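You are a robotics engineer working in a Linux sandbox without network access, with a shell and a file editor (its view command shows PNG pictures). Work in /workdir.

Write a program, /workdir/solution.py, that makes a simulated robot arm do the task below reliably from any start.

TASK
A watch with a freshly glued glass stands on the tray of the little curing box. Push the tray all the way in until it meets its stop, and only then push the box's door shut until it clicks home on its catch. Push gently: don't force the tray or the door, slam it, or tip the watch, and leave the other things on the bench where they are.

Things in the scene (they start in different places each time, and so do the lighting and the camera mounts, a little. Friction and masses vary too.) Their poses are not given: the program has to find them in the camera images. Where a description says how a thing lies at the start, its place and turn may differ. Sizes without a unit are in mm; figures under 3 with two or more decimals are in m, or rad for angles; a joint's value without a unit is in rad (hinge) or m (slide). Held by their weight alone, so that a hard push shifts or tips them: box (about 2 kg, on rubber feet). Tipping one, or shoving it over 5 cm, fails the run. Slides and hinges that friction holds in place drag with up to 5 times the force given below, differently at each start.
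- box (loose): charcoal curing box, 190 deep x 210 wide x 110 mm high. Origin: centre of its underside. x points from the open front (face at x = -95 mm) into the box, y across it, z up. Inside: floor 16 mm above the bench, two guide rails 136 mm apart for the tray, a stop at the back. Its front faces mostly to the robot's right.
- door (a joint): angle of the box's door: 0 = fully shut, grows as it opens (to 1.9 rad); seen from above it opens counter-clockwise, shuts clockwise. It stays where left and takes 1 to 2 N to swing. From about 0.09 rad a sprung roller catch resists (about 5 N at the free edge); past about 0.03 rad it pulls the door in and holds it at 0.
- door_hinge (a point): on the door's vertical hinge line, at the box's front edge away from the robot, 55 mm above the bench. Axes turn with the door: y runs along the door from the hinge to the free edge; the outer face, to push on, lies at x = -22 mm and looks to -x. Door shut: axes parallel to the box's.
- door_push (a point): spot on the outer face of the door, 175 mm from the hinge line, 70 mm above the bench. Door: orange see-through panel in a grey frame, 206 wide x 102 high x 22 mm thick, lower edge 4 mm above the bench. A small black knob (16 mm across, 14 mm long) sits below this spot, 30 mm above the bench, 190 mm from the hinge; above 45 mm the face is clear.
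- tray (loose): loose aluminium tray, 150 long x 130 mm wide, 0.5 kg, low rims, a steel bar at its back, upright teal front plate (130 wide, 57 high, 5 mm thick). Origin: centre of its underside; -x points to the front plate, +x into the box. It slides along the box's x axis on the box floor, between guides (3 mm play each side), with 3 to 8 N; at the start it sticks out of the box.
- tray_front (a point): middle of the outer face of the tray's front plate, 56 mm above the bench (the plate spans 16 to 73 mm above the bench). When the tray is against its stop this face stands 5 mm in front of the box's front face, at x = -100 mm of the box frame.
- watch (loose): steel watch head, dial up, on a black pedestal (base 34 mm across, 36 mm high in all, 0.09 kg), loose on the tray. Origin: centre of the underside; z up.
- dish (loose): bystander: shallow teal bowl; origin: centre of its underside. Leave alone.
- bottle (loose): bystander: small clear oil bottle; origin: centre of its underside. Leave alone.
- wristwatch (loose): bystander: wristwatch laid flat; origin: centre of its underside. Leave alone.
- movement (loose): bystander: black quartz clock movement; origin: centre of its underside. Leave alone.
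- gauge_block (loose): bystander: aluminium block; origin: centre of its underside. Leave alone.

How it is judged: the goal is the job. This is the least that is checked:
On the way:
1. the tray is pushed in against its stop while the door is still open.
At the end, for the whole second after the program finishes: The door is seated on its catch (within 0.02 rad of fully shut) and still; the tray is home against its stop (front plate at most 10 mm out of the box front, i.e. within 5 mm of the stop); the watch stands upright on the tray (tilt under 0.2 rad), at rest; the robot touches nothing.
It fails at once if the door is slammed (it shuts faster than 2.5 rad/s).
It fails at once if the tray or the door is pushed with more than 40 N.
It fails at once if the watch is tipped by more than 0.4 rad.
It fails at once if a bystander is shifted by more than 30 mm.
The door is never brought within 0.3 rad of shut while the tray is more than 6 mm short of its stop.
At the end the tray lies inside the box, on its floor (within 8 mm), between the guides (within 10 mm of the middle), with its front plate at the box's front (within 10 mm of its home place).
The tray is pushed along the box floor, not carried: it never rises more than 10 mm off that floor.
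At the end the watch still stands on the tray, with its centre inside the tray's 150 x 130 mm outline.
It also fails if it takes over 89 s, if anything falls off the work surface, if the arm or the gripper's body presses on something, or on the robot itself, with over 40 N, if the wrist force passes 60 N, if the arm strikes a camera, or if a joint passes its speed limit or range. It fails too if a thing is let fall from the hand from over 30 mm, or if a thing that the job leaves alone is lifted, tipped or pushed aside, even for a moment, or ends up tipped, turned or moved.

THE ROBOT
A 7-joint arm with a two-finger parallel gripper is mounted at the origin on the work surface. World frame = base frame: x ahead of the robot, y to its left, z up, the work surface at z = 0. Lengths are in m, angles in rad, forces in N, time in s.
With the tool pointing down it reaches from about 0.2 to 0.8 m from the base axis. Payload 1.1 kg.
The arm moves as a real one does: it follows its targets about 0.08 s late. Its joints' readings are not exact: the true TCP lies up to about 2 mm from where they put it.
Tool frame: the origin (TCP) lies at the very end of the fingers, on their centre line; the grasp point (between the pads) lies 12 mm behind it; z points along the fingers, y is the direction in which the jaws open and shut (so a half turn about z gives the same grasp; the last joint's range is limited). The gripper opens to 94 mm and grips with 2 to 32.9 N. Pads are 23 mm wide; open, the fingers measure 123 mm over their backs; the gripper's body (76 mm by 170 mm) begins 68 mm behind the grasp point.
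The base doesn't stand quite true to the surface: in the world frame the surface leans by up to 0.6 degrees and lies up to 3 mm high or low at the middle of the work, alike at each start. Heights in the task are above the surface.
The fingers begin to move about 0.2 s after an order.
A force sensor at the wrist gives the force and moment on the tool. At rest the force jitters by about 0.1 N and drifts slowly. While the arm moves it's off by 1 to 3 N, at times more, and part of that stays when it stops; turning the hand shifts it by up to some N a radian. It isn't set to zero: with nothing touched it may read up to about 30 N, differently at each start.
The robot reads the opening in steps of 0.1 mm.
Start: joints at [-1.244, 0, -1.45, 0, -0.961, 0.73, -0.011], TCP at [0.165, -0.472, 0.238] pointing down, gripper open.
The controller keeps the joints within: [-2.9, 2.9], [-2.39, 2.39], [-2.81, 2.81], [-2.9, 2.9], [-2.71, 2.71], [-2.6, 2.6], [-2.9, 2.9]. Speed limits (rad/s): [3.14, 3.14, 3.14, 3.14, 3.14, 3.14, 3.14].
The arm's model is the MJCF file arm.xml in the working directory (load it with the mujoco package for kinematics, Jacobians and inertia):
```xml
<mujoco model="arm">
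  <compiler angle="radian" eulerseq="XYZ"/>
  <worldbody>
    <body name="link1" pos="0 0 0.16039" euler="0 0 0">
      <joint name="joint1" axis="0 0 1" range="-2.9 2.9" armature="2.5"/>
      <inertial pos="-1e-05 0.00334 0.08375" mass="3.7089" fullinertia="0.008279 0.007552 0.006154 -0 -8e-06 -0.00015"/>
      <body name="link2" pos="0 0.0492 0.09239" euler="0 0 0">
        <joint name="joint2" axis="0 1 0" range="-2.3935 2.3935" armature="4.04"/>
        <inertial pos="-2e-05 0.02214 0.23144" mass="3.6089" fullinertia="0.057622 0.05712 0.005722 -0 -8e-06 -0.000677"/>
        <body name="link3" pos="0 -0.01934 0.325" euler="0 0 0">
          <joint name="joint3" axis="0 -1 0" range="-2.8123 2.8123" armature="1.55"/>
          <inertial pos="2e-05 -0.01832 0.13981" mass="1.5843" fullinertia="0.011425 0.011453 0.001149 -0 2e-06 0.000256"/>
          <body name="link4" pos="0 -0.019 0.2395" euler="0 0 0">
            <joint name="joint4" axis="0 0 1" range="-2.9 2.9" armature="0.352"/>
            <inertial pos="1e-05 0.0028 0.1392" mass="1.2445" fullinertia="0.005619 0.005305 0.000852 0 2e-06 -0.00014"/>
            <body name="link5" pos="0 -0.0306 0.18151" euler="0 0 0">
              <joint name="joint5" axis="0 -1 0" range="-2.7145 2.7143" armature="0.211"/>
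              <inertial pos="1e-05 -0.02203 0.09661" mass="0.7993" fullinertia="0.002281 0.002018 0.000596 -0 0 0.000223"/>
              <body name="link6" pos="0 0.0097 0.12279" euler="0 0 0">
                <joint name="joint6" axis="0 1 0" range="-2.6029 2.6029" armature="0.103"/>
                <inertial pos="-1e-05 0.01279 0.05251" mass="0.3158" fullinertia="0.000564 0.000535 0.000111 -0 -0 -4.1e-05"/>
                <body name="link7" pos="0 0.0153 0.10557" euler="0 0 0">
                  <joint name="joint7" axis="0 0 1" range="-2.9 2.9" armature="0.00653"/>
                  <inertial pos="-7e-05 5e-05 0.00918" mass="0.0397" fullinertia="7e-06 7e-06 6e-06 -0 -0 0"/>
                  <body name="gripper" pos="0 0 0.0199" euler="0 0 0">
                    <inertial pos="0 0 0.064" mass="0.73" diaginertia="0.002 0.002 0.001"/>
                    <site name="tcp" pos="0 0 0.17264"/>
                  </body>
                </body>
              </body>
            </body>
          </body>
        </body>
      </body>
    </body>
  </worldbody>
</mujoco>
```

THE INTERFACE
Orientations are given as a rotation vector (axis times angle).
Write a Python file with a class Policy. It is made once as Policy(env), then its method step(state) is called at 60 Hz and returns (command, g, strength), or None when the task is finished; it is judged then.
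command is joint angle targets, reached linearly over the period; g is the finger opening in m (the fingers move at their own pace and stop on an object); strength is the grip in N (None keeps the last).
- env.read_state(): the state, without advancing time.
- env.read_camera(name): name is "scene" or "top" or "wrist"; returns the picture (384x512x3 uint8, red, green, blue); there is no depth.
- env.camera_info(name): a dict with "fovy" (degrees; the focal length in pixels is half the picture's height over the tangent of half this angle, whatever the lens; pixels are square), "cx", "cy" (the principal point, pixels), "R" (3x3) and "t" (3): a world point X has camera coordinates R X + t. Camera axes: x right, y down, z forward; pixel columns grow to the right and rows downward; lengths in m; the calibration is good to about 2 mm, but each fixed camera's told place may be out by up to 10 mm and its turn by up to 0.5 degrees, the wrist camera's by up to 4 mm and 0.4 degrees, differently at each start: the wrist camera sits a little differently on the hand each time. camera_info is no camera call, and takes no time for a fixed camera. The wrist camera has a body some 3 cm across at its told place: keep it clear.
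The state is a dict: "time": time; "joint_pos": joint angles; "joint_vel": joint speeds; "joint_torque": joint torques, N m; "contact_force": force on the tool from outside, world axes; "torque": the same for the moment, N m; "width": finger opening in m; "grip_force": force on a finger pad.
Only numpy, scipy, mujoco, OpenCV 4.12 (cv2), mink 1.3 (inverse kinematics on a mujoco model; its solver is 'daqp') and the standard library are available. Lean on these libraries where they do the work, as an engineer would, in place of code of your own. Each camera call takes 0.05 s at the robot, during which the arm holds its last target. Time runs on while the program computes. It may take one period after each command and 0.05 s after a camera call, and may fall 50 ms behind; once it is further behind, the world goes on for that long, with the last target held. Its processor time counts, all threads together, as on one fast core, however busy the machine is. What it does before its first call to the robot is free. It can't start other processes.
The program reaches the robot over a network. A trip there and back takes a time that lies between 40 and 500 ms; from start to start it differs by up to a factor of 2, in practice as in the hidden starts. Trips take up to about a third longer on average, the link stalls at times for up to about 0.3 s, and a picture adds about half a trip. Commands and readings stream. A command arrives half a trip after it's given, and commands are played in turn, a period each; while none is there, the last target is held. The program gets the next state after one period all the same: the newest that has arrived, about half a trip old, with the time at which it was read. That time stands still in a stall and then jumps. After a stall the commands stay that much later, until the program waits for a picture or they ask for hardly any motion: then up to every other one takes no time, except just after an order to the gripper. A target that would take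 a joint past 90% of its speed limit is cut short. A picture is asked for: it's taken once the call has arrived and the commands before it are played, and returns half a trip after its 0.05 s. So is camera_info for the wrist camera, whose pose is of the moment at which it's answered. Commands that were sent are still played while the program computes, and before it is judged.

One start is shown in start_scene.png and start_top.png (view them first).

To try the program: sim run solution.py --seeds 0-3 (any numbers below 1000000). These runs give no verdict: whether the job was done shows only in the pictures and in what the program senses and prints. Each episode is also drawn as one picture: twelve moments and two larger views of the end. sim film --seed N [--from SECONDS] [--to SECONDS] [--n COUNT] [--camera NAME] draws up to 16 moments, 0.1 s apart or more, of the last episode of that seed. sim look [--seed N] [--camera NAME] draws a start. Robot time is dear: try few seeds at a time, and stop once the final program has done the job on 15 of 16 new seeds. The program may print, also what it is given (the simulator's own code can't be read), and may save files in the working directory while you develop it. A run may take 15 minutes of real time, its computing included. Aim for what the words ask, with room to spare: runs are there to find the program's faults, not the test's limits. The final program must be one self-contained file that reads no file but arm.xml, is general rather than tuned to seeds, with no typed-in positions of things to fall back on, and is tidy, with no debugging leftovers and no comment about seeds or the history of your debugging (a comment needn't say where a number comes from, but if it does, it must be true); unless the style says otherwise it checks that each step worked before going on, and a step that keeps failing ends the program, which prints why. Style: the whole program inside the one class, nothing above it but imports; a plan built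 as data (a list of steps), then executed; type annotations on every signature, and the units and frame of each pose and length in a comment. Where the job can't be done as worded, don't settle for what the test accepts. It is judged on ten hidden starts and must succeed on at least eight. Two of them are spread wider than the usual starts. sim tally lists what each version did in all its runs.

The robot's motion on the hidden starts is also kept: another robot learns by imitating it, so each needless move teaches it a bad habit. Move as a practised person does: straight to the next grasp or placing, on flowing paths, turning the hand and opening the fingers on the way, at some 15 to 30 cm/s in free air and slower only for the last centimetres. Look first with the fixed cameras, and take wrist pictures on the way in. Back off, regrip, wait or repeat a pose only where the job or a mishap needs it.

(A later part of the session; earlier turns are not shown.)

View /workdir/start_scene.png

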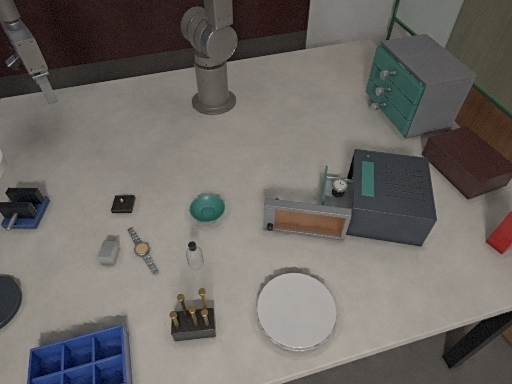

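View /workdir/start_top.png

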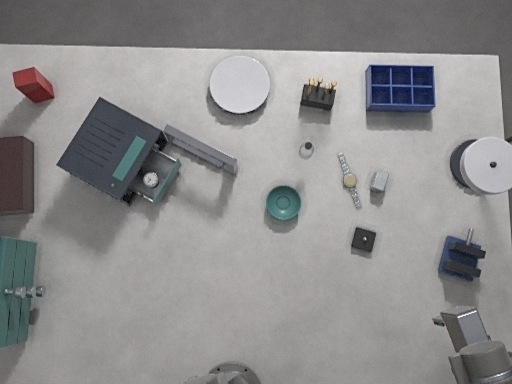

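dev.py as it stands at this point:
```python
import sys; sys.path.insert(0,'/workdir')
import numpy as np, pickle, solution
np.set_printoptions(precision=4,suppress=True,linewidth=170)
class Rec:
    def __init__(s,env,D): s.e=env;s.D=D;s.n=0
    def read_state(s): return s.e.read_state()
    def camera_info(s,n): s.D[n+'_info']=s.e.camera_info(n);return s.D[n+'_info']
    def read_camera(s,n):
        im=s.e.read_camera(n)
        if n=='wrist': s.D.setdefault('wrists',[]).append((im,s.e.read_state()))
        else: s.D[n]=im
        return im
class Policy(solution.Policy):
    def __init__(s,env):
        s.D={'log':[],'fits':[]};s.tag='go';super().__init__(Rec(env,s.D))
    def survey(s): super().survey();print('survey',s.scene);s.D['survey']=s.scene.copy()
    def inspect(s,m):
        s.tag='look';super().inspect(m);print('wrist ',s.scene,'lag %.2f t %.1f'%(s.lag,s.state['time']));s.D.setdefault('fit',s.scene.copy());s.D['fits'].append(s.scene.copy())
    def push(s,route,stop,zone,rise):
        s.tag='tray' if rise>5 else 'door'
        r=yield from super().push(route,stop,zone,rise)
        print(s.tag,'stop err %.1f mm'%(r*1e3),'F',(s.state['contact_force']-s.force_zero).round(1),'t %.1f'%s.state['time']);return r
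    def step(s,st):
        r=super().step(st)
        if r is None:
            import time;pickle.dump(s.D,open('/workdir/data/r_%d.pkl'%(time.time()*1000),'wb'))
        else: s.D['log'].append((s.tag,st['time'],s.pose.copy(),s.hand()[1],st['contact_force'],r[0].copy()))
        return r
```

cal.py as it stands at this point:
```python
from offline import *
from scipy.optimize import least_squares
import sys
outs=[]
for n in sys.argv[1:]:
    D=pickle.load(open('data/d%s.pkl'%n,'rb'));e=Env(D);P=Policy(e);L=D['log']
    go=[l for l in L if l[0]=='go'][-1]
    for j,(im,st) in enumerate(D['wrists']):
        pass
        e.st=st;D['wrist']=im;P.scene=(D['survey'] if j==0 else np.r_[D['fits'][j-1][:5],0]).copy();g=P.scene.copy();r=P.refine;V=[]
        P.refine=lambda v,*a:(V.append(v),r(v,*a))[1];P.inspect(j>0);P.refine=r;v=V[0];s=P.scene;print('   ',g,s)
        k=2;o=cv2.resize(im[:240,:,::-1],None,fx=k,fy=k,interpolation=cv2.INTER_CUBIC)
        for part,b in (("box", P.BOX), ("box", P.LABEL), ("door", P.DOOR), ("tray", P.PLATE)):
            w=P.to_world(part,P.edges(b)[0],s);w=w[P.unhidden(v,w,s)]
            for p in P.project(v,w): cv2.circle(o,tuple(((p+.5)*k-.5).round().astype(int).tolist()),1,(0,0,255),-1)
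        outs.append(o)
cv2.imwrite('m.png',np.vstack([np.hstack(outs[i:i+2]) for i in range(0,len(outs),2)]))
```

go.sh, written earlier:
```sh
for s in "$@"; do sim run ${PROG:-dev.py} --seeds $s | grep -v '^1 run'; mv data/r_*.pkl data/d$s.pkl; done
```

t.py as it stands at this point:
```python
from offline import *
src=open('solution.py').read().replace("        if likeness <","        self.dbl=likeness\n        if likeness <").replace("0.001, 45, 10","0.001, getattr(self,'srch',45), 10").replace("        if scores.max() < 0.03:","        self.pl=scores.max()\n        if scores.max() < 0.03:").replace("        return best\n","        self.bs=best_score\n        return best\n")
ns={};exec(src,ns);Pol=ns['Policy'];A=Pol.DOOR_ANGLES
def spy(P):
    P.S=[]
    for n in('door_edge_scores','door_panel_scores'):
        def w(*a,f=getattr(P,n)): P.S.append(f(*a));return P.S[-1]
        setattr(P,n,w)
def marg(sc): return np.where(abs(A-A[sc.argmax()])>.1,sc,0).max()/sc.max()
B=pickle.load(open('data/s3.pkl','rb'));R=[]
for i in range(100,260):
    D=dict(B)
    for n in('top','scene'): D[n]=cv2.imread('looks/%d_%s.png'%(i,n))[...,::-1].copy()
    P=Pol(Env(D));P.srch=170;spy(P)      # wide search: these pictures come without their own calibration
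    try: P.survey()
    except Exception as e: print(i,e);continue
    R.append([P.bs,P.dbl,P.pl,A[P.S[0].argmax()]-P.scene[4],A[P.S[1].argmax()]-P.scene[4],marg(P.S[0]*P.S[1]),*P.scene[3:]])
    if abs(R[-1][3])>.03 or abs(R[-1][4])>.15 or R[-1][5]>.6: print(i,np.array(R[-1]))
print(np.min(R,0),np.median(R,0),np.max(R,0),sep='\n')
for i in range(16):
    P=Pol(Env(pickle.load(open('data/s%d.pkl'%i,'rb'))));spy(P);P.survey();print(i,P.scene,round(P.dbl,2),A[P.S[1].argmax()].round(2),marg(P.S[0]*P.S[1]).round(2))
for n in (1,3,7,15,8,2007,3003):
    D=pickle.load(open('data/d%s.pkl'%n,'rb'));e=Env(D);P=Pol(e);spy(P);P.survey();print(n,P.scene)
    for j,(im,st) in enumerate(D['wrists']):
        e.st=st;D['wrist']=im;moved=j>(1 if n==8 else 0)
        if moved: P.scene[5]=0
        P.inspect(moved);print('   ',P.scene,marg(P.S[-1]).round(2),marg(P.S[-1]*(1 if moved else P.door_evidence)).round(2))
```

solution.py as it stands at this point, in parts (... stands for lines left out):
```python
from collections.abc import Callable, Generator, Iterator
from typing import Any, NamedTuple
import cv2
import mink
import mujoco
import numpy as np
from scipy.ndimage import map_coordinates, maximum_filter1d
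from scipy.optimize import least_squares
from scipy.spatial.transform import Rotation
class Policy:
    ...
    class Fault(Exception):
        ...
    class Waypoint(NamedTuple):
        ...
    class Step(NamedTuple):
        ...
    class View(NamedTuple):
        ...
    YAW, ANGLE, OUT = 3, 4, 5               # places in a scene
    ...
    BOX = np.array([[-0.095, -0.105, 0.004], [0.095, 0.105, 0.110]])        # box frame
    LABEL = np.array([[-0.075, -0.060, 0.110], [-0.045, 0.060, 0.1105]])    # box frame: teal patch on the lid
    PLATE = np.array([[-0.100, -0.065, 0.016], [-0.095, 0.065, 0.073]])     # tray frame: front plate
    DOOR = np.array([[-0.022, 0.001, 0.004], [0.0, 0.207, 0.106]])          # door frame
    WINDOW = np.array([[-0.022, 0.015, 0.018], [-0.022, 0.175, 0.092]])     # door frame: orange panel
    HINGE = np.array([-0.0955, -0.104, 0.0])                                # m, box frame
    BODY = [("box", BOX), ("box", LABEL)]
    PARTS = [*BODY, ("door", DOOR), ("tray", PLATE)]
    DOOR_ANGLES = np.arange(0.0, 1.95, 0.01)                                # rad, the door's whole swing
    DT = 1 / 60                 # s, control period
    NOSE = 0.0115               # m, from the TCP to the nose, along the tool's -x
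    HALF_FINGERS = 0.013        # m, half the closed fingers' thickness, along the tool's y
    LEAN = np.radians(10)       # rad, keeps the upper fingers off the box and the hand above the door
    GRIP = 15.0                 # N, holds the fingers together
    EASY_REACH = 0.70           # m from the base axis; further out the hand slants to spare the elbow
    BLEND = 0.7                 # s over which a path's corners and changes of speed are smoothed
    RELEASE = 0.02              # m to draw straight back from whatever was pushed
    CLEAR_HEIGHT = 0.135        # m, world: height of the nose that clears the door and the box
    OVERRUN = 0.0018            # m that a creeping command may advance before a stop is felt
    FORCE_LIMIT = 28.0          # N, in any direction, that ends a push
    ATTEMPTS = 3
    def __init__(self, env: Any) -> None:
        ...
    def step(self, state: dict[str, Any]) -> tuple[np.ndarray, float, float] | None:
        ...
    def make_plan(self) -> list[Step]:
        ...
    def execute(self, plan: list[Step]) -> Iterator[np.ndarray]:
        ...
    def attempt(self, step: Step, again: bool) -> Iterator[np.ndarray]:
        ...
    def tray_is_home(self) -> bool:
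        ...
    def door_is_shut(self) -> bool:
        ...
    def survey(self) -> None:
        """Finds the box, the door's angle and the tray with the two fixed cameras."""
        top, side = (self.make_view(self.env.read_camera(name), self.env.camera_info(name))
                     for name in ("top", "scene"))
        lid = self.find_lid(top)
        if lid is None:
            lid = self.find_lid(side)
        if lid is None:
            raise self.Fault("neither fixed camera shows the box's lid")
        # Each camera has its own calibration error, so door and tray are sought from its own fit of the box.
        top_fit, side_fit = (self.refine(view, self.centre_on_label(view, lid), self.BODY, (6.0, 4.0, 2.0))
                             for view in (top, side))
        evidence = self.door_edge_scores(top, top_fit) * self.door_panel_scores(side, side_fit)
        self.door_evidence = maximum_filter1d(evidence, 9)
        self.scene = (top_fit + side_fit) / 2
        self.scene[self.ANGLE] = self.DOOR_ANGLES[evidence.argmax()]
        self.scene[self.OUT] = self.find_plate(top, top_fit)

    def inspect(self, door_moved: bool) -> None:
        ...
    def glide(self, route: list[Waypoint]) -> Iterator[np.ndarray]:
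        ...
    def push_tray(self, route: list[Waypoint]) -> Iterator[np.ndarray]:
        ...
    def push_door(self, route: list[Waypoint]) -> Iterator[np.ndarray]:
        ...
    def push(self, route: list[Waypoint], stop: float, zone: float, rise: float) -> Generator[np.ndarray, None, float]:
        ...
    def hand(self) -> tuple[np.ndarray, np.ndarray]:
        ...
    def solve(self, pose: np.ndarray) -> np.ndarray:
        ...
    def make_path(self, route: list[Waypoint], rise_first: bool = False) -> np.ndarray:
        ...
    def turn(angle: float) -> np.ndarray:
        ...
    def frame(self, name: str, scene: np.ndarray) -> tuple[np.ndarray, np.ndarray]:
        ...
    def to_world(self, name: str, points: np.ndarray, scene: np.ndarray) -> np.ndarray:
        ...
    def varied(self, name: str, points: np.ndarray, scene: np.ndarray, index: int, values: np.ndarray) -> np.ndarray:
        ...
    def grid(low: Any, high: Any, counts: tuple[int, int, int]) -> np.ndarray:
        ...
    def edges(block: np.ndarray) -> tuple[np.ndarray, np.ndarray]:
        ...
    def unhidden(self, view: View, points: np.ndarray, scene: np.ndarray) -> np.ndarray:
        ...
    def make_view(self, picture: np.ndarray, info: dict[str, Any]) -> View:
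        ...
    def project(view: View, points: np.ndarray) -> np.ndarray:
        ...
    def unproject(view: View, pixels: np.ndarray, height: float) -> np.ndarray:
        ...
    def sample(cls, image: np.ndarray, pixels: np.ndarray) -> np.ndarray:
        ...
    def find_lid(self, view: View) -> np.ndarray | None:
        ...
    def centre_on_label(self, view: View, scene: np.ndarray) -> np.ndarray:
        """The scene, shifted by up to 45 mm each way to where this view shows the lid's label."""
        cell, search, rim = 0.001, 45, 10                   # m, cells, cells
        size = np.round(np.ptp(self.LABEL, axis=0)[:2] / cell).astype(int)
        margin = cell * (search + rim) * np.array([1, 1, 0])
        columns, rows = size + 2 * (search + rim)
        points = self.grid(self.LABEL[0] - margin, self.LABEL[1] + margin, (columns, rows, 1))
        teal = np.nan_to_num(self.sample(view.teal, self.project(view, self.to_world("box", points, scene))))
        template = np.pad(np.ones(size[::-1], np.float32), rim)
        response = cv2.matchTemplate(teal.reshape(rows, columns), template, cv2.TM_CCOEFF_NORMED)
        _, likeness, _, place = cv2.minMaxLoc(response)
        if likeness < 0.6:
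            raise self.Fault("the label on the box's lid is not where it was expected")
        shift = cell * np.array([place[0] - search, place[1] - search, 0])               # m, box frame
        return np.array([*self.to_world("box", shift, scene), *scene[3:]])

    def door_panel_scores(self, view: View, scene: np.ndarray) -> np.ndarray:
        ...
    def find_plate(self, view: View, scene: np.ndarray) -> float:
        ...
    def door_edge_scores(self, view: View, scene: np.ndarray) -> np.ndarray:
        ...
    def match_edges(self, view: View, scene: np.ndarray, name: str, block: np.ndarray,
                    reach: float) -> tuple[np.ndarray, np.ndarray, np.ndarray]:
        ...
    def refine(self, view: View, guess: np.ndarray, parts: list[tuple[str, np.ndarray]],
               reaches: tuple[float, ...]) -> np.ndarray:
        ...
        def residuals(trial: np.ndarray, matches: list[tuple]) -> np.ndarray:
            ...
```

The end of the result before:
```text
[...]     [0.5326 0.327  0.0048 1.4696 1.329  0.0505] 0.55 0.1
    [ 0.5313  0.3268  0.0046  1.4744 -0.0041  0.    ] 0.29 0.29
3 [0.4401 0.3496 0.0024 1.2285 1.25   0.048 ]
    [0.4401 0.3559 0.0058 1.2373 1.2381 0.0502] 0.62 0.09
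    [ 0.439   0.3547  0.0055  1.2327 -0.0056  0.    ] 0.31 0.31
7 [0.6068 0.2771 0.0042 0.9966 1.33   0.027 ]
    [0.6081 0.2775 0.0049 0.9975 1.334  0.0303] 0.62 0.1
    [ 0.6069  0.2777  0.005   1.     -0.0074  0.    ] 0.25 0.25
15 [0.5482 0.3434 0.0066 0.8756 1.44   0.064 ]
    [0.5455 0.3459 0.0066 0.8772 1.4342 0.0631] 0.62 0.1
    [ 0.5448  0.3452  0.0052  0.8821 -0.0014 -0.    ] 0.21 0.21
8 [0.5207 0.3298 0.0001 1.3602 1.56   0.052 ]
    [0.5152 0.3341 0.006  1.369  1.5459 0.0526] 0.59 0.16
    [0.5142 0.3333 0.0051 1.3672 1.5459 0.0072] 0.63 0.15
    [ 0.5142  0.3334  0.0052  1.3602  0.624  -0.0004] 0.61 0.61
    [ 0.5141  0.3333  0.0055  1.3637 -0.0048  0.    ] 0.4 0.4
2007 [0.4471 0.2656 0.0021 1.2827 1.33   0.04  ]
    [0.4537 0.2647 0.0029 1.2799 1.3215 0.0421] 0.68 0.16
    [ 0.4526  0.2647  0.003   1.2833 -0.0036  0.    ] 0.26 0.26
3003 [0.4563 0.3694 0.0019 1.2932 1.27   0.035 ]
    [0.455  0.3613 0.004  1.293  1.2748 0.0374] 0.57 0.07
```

```bash
cd /workdir; sed -i 's/self.door_panel_scores(side, side_fit)$/self.door_panel_scores(side, side_fit) ** 2/; s/likeness < 0.6/likeness < 0.5/' solution.py; sed -i 's/P.S\[0\]\*P.S\[1\]/P.S[0]*P.S[1]**2/g' t.py; python t.py | head -8; bash go.sh 3003 117
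```

```text
129 [ 0.9774  0.8233  0.0898  0.     -0.12    0.7095  1.4686  1.53    0.031 ]
134 [ 0.9728  0.779   0.0804  0.     -0.09    0.6199  1.4114  1.34    0.033 ]
196 [ 0.989   0.82    0.0673  0.     -0.05    0.606   1.4569  1.25    0.069 ]
201 [ 0.9787  0.7936  0.0857  0.01   -0.07    0.6668  1.2808  1.48    0.048 ]
212 [ 0.9758  0.8292  0.0686  0.     -0.05    0.605   1.3904  1.28    0.061 ]
214 [ 0.9805  0.7208  0.0613  0.     -0.13    0.7811  1.3948  1.41    0.031 ]
238 [ 0.9737  0.8343  0.0864 -1.52   -0.06    0.8322  1.2403  1.52    0.039 ]
243 [ 0.9833  0.8278  0.0731 -1.31   -0.07    0.5802  1.458   1.32    0.054 ]
seed 3003: ran (19.8 s, 0.13 s of it while the program computed)
  peaks (forces smoothed over 0.04 s; joint_speed as a share of its limit): {'wrist_N': 14.65, 'joint_speed': 0.25}
  printed:
    survey [0.4563 0.3694 0.0019 1.2932 1.27   0.035 ]
    wrist  [0.4546 0.3615 0.0042 1.2987 1.2664 0.0372] lag 0.42 t 4.9
    tray stop err 3.2 mm F [-2.  -7.   2.5] t 10.0
    door stop err 1.5 mm F [-0.9 -5.5  2.7] t 16.5
    wrist  [ 0.4536  0.3605  0.0038  1.2983 -0.0037  0.    ] lag 0.42 t 18.3
    Done: the tray is home (stop felt +3.2 mm from where it was seen) and the door is shut (seen at -0.004 rad).
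seed 3003 drawn, picture: /workdir/pics/film_43_3003.png
seed 117: ran (19.09 s, 0.21 s of it while the program computed)
  peaks (forces smoothed over 0.04 s; joint_speed as a share of its limit): {'wrist_N': 12.79, 'joint_speed': 0.2}
  printed:
    survey [0.6237 0.1616 0.003  1.0796 1.41   0.054 ]
    wrist  [0.6317 0.1624 0.0011 1.0866 1.4019 0.0553] lag 0.42 t 4.7
    tray stop err -1.6 mm F [-3.7 -5.5  4.4] t 8.9
    door stop err 2.1 mm F [-2.3 -4.6  1.9] t 15.7
    wrist  [ 0.6305  0.1621  0.0008  1.0914 -0.0059  0.    ] lag 0.42 t 17.6
    Done: the tray is home (stop felt -1.6 mm from where it was seen) and the door is shut (seen at -0.006 rad).
seed 117 drawn, picture: /workdir/pics/film_44_117.png
```

```bash
cd /workdir; sed -i 's/self.door_panel_scores(side, side_fit) \*\* 2$/self.door_panel_scores(side, side_fit)/' solution.py; sed -i 's/P.S\[1\]\*\*2/P.S[1]/g' t.py; sim run dev.py --seeds 238 | grep -v '^1 run'; mv data/r_*.pkl data/d238.pkl; sed -i 's/for i in range(100,260)/for i in (238,)/; s/for i in range(16)/for i in ()/; s/(1,3,7,15,8,2007,3003)/(238,117)/' t.py; python t.py; python cal.py 238 117 >/dev/null
```

View /workdir/pics/film_44_117.png

```text
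seed 238: ran (20.57 s, 0.15 s of it while the program computed)
  peaks (forces smoothed over 0.04 s; joint_speed as a share of its limit): {'wrist_N': 16.27, 'joint_speed': 0.23}
  printed:
    survey [0.4882 0.3089 0.0077 1.2387 1.55   0.039 ]
    wrist  [0.4953 0.3131 0.0009 1.2374 1.5457 0.0401] lag 0.47 t 5.1
    tray stop err -0.6 mm F [-2.8 -6.5  5.3] t 9.7
    door stop err 2.2 mm F [-0.6 -5.   2. ] t 17.1
    wrist  [ 0.4939  0.313   0.0012  1.2393 -0.0089  0.    ] lag 0.47 t 19.1
    Done: the tray is home (stop felt -0.6 mm from where it was seen) and the door is shut (seen at -0.009 rad).
seed 238 drawn, picture: /workdir/pics/film_45_238.png
238 [ 0.9737  0.8343  0.0864 -1.52   -0.06    0.827   1.2403  1.52    0.039 ]
[ 0.9737  0.8343  0.0864 -1.52   -0.06    0.827   1.2403  1.52    0.039 ]
[ 0.9737  0.8343  0.0864 -1.52   -0.06    0.827   1.2403  1.52    0.039 ]
[ 0.9737  0.8343  0.0864 -1.52   -0.06    0.827   1.2403  1.52    0.039 ]
238 [0.4882 0.3089 0.0077 1.2387 1.55   0.039 ]
    [0.4953 0.3131 0.0009 1.2375 1.5447 0.0401] 0.57 0.24
    [ 0.4939  0.313   0.0013  1.2395 -0.0088  0.    ] 0.34 0.34
117 [0.6237 0.1616 0.003  1.0796 1.41   0.054 ]
    [0.6316 0.1623 0.0011 1.0866 1.4019 0.0553] 0.61 0.14
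    [ 0.6305  0.162   0.0008  1.0912 -0.0061  0.    ] 0.28 0.28
```

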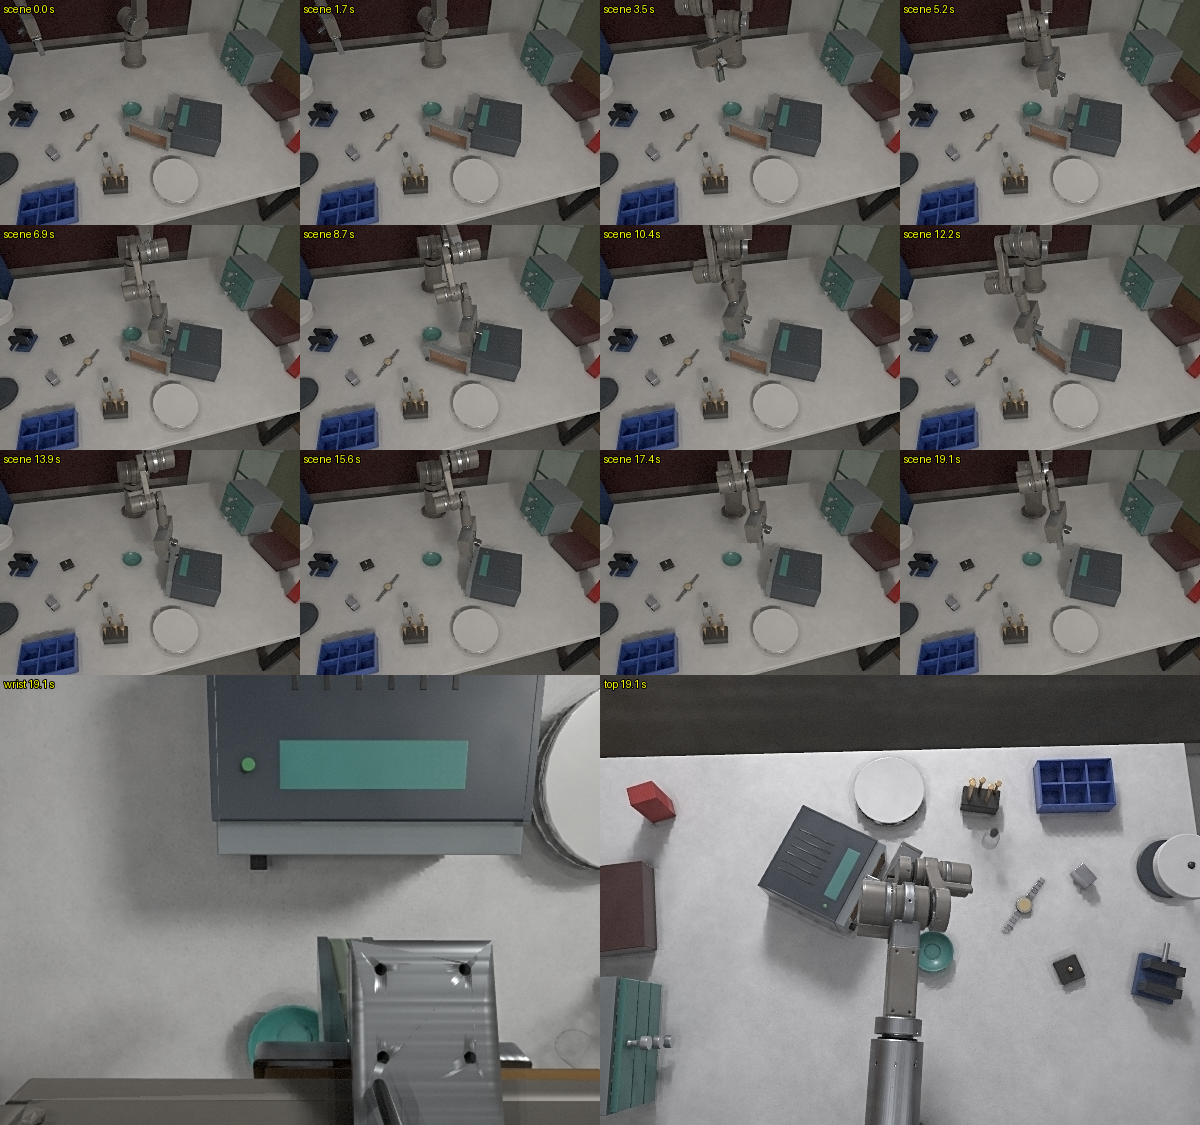

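```bash
cd /workdir; md5sum solution.py; sim run solution.py --seeds 4000-4007 | grep -v -e drawn -e printed:
```

```text
02f056ce4d80758dbf8bfc3bec7c4bcd  solution.py
seed 4000: ran (20.0 s, 0.14 s of it while the program computed)
  peaks (forces smoothed over 0.04 s; joint_speed as a share of its limit): {'wrist_N': 12.83, 'joint_speed': 0.21}
    Done: the tray is home (stop felt -1.7 mm from where it was seen) and the door is shut (seen at -0.005 rad).
seed 4001: ran (18.79 s, 0.23 s of it while the program computed)
  peaks (forces smoothed over 0.04 s; joint_speed as a share of its limit): {'wrist_N': 13.52, 'joint_speed': 0.21}
    Done: the tray is home (stop felt -0.5 mm from where it was seen) and the door is shut (seen at -0.006 rad).
seed 4002: ran (21.02 s, 0.15 s of it while the program computed)
  peaks (forces smoothed over 0.04 s; joint_speed as a share of its limit): {'wrist_N': 14.26, 'joint_speed': 0.23}
    Done: the tray is home (stop felt +2.4 mm from where it was seen) and the door is shut (seen at -0.002 rad).
seed 4003: ran (20.02 s, 0.15 s of it while the program computed)
  peaks (forces smoothed over 0.04 s; joint_speed as a share of its limit): {'wrist_N': 12.33, 'joint_speed': 0.23}
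    Done: the tray is home (stop felt +2.0 mm from where it was seen) and the door is shut (seen at -0.007 rad).
seed 4004: ran (20.39 s, 0.14 s of it while the program computed)
  peaks (forces smoothed over 0.04 s; joint_speed as a share of its limit): {'wrist_N': 14.32, 'joint_speed': 0.25}
    Done: the tray is home (stop felt -1.4 mm from where it was seen) and the door is shut (seen at -0.003 rad).
seed 4005: ran (19.77 s, 0.15 s of it while the program computed)
  peaks (forces smoothed over 0.04 s; joint_speed as a share of its limit): {'wrist_N': 12.24, 'joint_speed': 0.2}
    Done: the tray is home (stop felt +0.3 mm from where it was seen) and the door is shut (seen at -0.006 rad).
seed 4006: ran (21.32 s, 0.15 s of it while the program computed)
  peaks (forces smoothed over 0.04 s; joint_speed as a share of its limit): {'wrist_N': 14.07, 'joint_speed': 0.25}
    Done: the tray is home (stop felt -1.2 mm from where it was seen) and the door is shut (seen at -0.007 rad).
seed 4007: ran (18.87 s, 0.14 s of it while the program computed)
  peaks (forces smoothed over 0.04 s; joint_speed as a share of its limit): {'wrist_N': 14.28, 'joint_speed': 0.23}
    Done: the tray is home (stop felt -2.3 mm from where it was seen) and the door is shut (seen at -0.006 rad).
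8 run
```

```bash
cd /workdir; sim run solution.py --seeds 4008-4015 | grep -v -e drawn -e printed:; python - <<'E'
import cv2,glob,numpy as np
o=[]
for s in range(4000,4016):
    im=cv2.imread(glob.glob('pics/film_*_%d.png'%s)[0]);a,b=im[:225,:300],im[450:675,900:]
    o.append(np.hstack([a[40:],b[40:],cv2.resize(im[675:900,150:600],(370,185))]))
cv2.imwrite('m.png',np.vstack([np.hstack(o[i:i+2]) for i in range(0,16,2)]))
E
sim tally
```

View /workdir/m.png

```text
seed 4008: ran (20.18 s, 0.14 s of it while the program computed)
  peaks (forces smoothed over 0.04 s; joint_speed as a share of its limit): {'wrist_N': 12.71, 'joint_speed': 0.19}
    Done: the tray is home (stop felt +1.0 mm from where it was seen) and the door is shut (seen at -0.005 rad).
seed 4009: ran (18.76 s, 0.15 s of it while the program computed)
  peaks (forces smoothed over 0.04 s; joint_speed as a share of its limit): {'wrist_N': 11.08, 'joint_speed': 0.2}
    Done: the tray is home (stop felt -2.4 mm from where it was seen) and the door is shut (seen at -0.011 rad).
seed 4010: ran (20.18 s, 0.15 s of it while the program computed)
  peaks (forces smoothed over 0.04 s; joint_speed as a share of its limit): {'wrist_N': 12.2, 'joint_speed': 0.22}
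    Done: the tray is home (stop felt +1.1 mm from where it was seen) and the door is shut (seen at -0.004 rad).
seed 4011: ran (20.34 s, 0.09 s of it while the program computed)
  peaks (forces smoothed over 0.04 s; joint_speed as a share of its limit): {'wrist_N': 14.2, 'joint_speed': 0.19}
    Done: the tray is home (stop felt +2.2 mm from where it was seen) and the door is shut (seen at -0.005 rad).
seed 4012: ran (18.87 s, 0.15 s of it while the program computed)
  peaks (forces smoothed over 0.04 s; joint_speed as a share of its limit): {'wrist_N': 13.1, 'joint_speed': 0.24}
    Done: the tray is home (stop felt +0.8 mm from where it was seen) and the door is shut (seen at -0.004 rad).
seed 4013: ran (18.66 s, 0.2 s of it while the program computed)
  peaks (forces smoothed over 0.04 s; joint_speed as a share of its limit): {'wrist_N': 14.22, 'joint_speed': 0.24}
    Done: the tray is home (stop felt -0.6 mm from where it was seen) and the door is shut (seen at -0.007 rad).
seed 4014: ran (19.54 s, 0.15 s of it while the program computed)
  peaks (forces smoothed over 0.04 s; joint_speed as a share of its limit): {'wrist_N': 11.28, 'joint_speed': 0.2}
    Done: the tray is home (stop felt -0.2 mm from where it was seen) and the door is shut (seen at -0.007 rad).
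seed 4015: ran (19.32 s, 0.15 s of it while the program computed)
  peaks (forces smoothed over 0.04 s; joint_speed as a share of its limit): {'wrist_N': 11.75, 'joint_speed': 0.23}
    Done: the tray is home (stop felt -1.0 mm from where it was seen) and the door is shut (seen at -0.008 rad).
8 run
version 1, grab.py: 2 runs, on seeds 0-1; peak wrist force 0 N, highest fall 0 mm, largest shift of a thing to be left alone 0 mm
version 2, grab.py: 14 runs, on seeds 2-15; peak wrist force 0 N, highest fall 0 mm, largest shift of a thing to be left alone 0 mm
version 3, probe.py: 1 runs, on seeds 0; peak wrist force 1 N, highest fall 0 mm, largest shift of a thing to be left alone 0 mm
version 4, probe.py: 1 runs, on seeds 0; peak wrist force 22 N, highest fall 0 mm, largest shift of a thing to be left alone 0 mm
version 5, dev.py: 8 runs, on seeds 1,3,7,15,117,238,2007,3003; peak wrist force 19 N, highest fall 0 mm, largest shift of a thing to be left alone 0 mm
version 6, inj.py: 2 runs, on seeds 8; peak wrist force 12 N, highest fall 0 mm, largest shift of a thing to be left alone 0 mm
version 7, solution.py: 10 runs, on seeds 2000-2009; peak wrist force 16 N, highest fall 0 mm, largest shift of a thing to be left alone 0 mm
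version 8, solution.py: 6 runs, on seeds 3000-3005; peak wrist force 60 N, highest fall 0 mm, largest shift of a thing to be left alone 0 mm
version 9, lookonly.py: 1 runs, on seeds 3003; peak wrist force 2 N, highest fall 0 mm, largest shift of a thing to be left alone 0 mm
version 10, solution.py as it stands: 16 runs, on seeds 4000-4015; peak wrist force 14 N, highest fall 0 mm, largest shift of a thing to be left alone 0 mm
```

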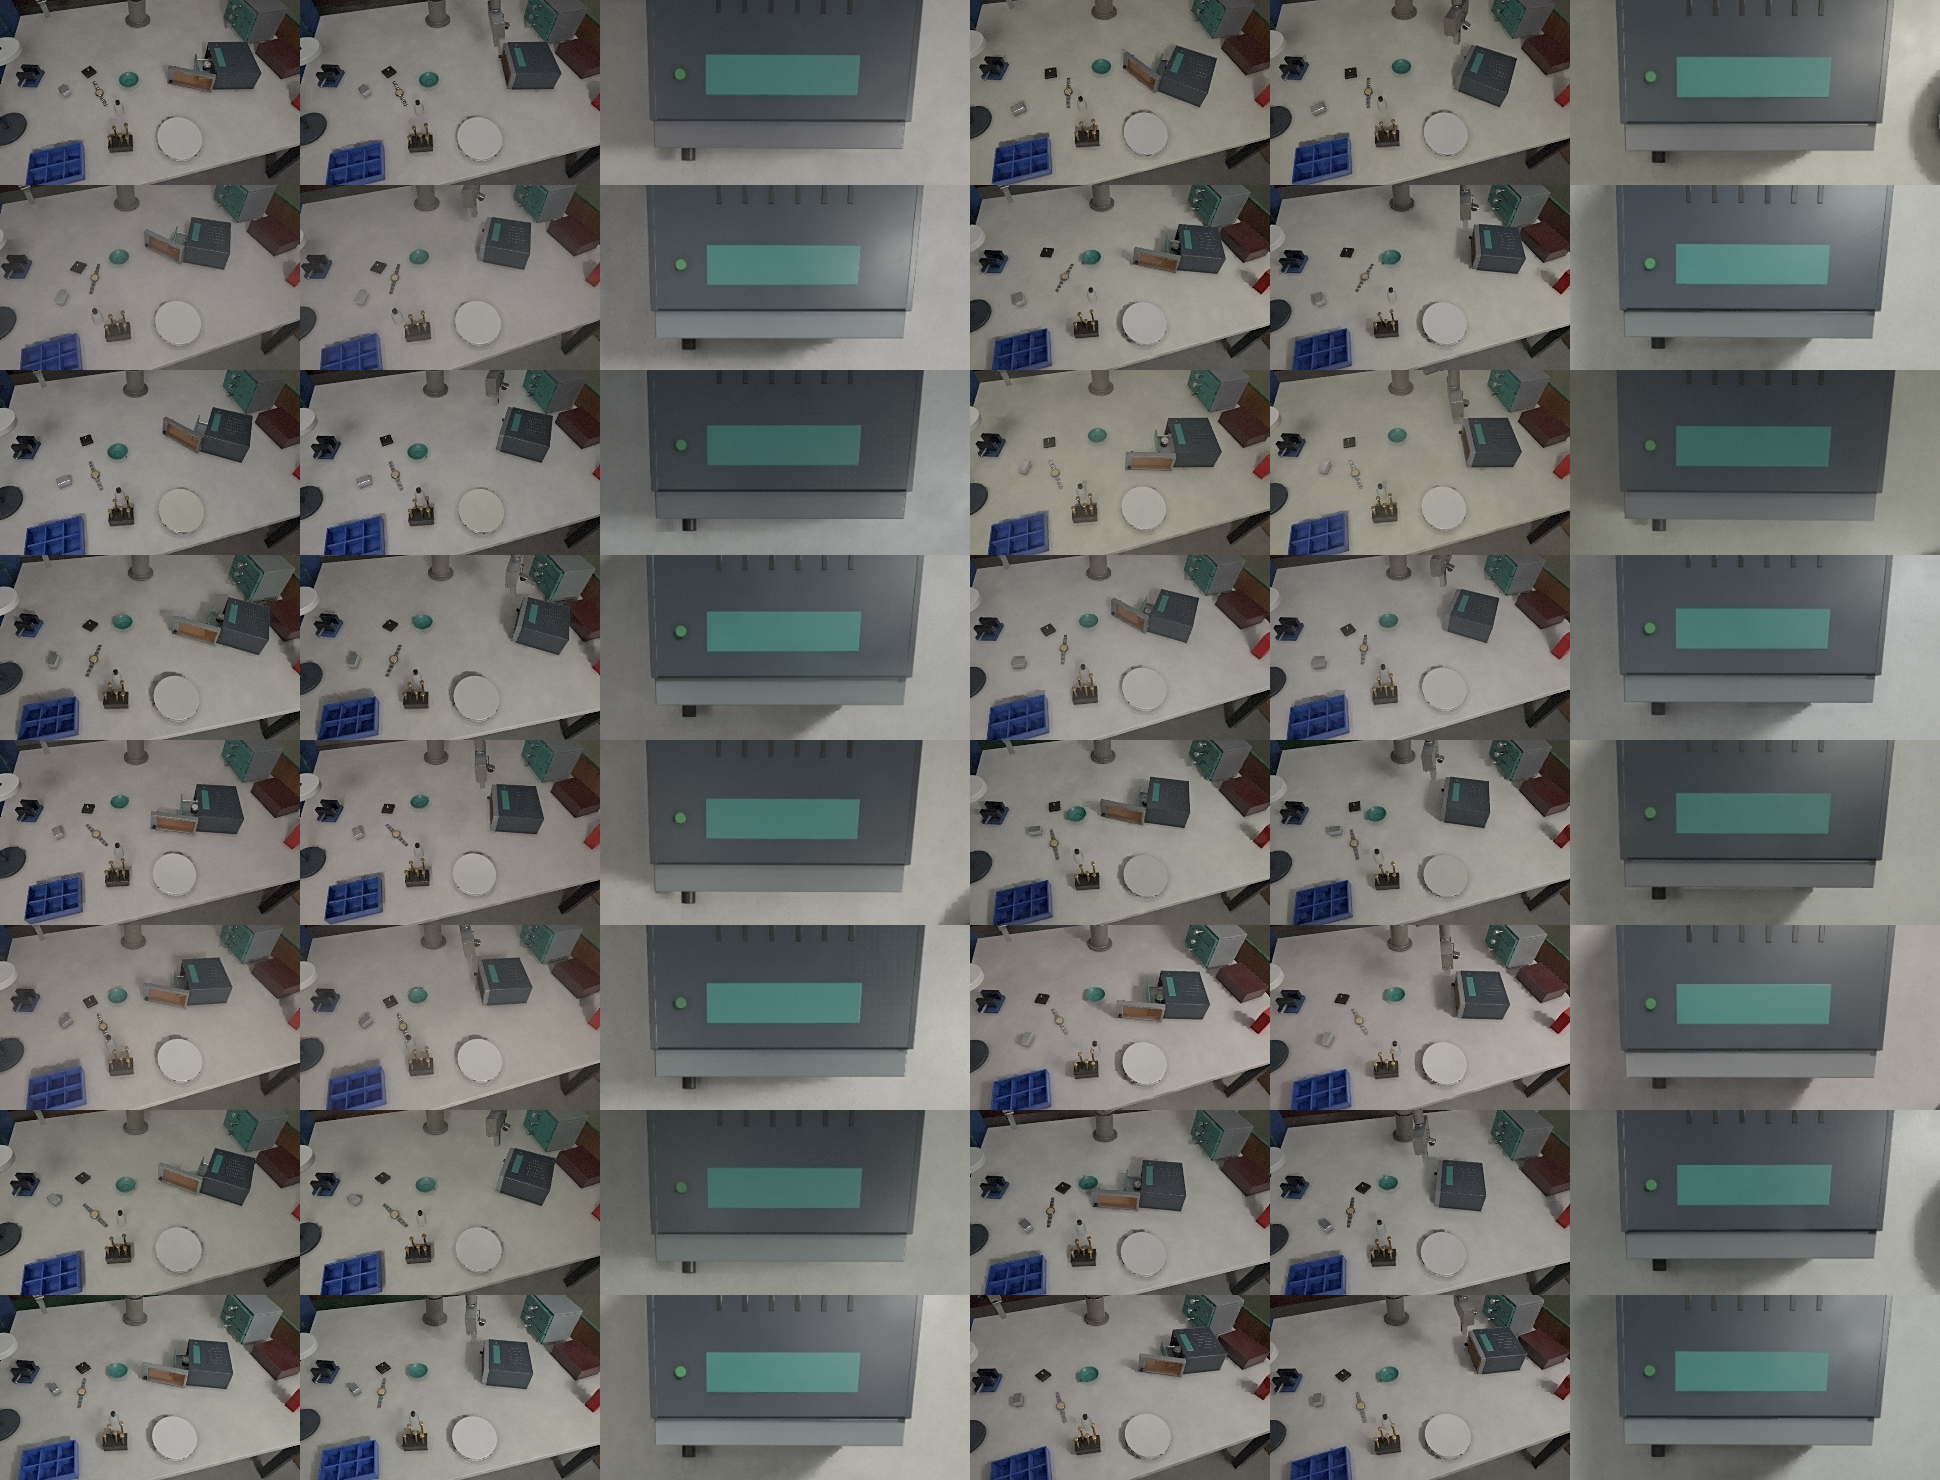

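```bash
cd /workdir; mkdir -p scratch; mv cal.py dev.py go.sh grab.py iktest.py inj.py lookonly.py meas.py offline.py percep.py plot.py probe.py t.py t2.py vis.py m.png m2.png data looks scratch/; rm -rf __pycache__; md5sum solution.py; ls; python - <<'E'
import ast
src=open('solution.py').read();t=ast.parse(src)
print([type(n).__name__ for n in t.body], len(src.splitlines()))
print('unannotated',[f.name for f in ast.walk(t) if isinstance(f,ast.FunctionDef) and (f.returns is None or any(a.annotation is None and a.arg not in('self','cls') for a in f.args.args))])
print('unused',[f.name for f in ast.walk(t) if isinstance(f,ast.FunctionDef) and src.count(f.name)<2])
E
grep -n -i -E 'seed|debug|pickle' solution.py
```

```text
02f056ce4d80758dbf8bfc3bec7c4bcd  solution.py
arm.xml
pics
scratch
solution.py
start_scene.png
start_top.png
['ImportFrom', 'ImportFrom', 'Import', 'Import', 'Import', 'Import', 'ImportFrom', 'ImportFrom', 'ImportFrom', 'ClassDef'] 518
unannotated []
unused ['__init__']
```

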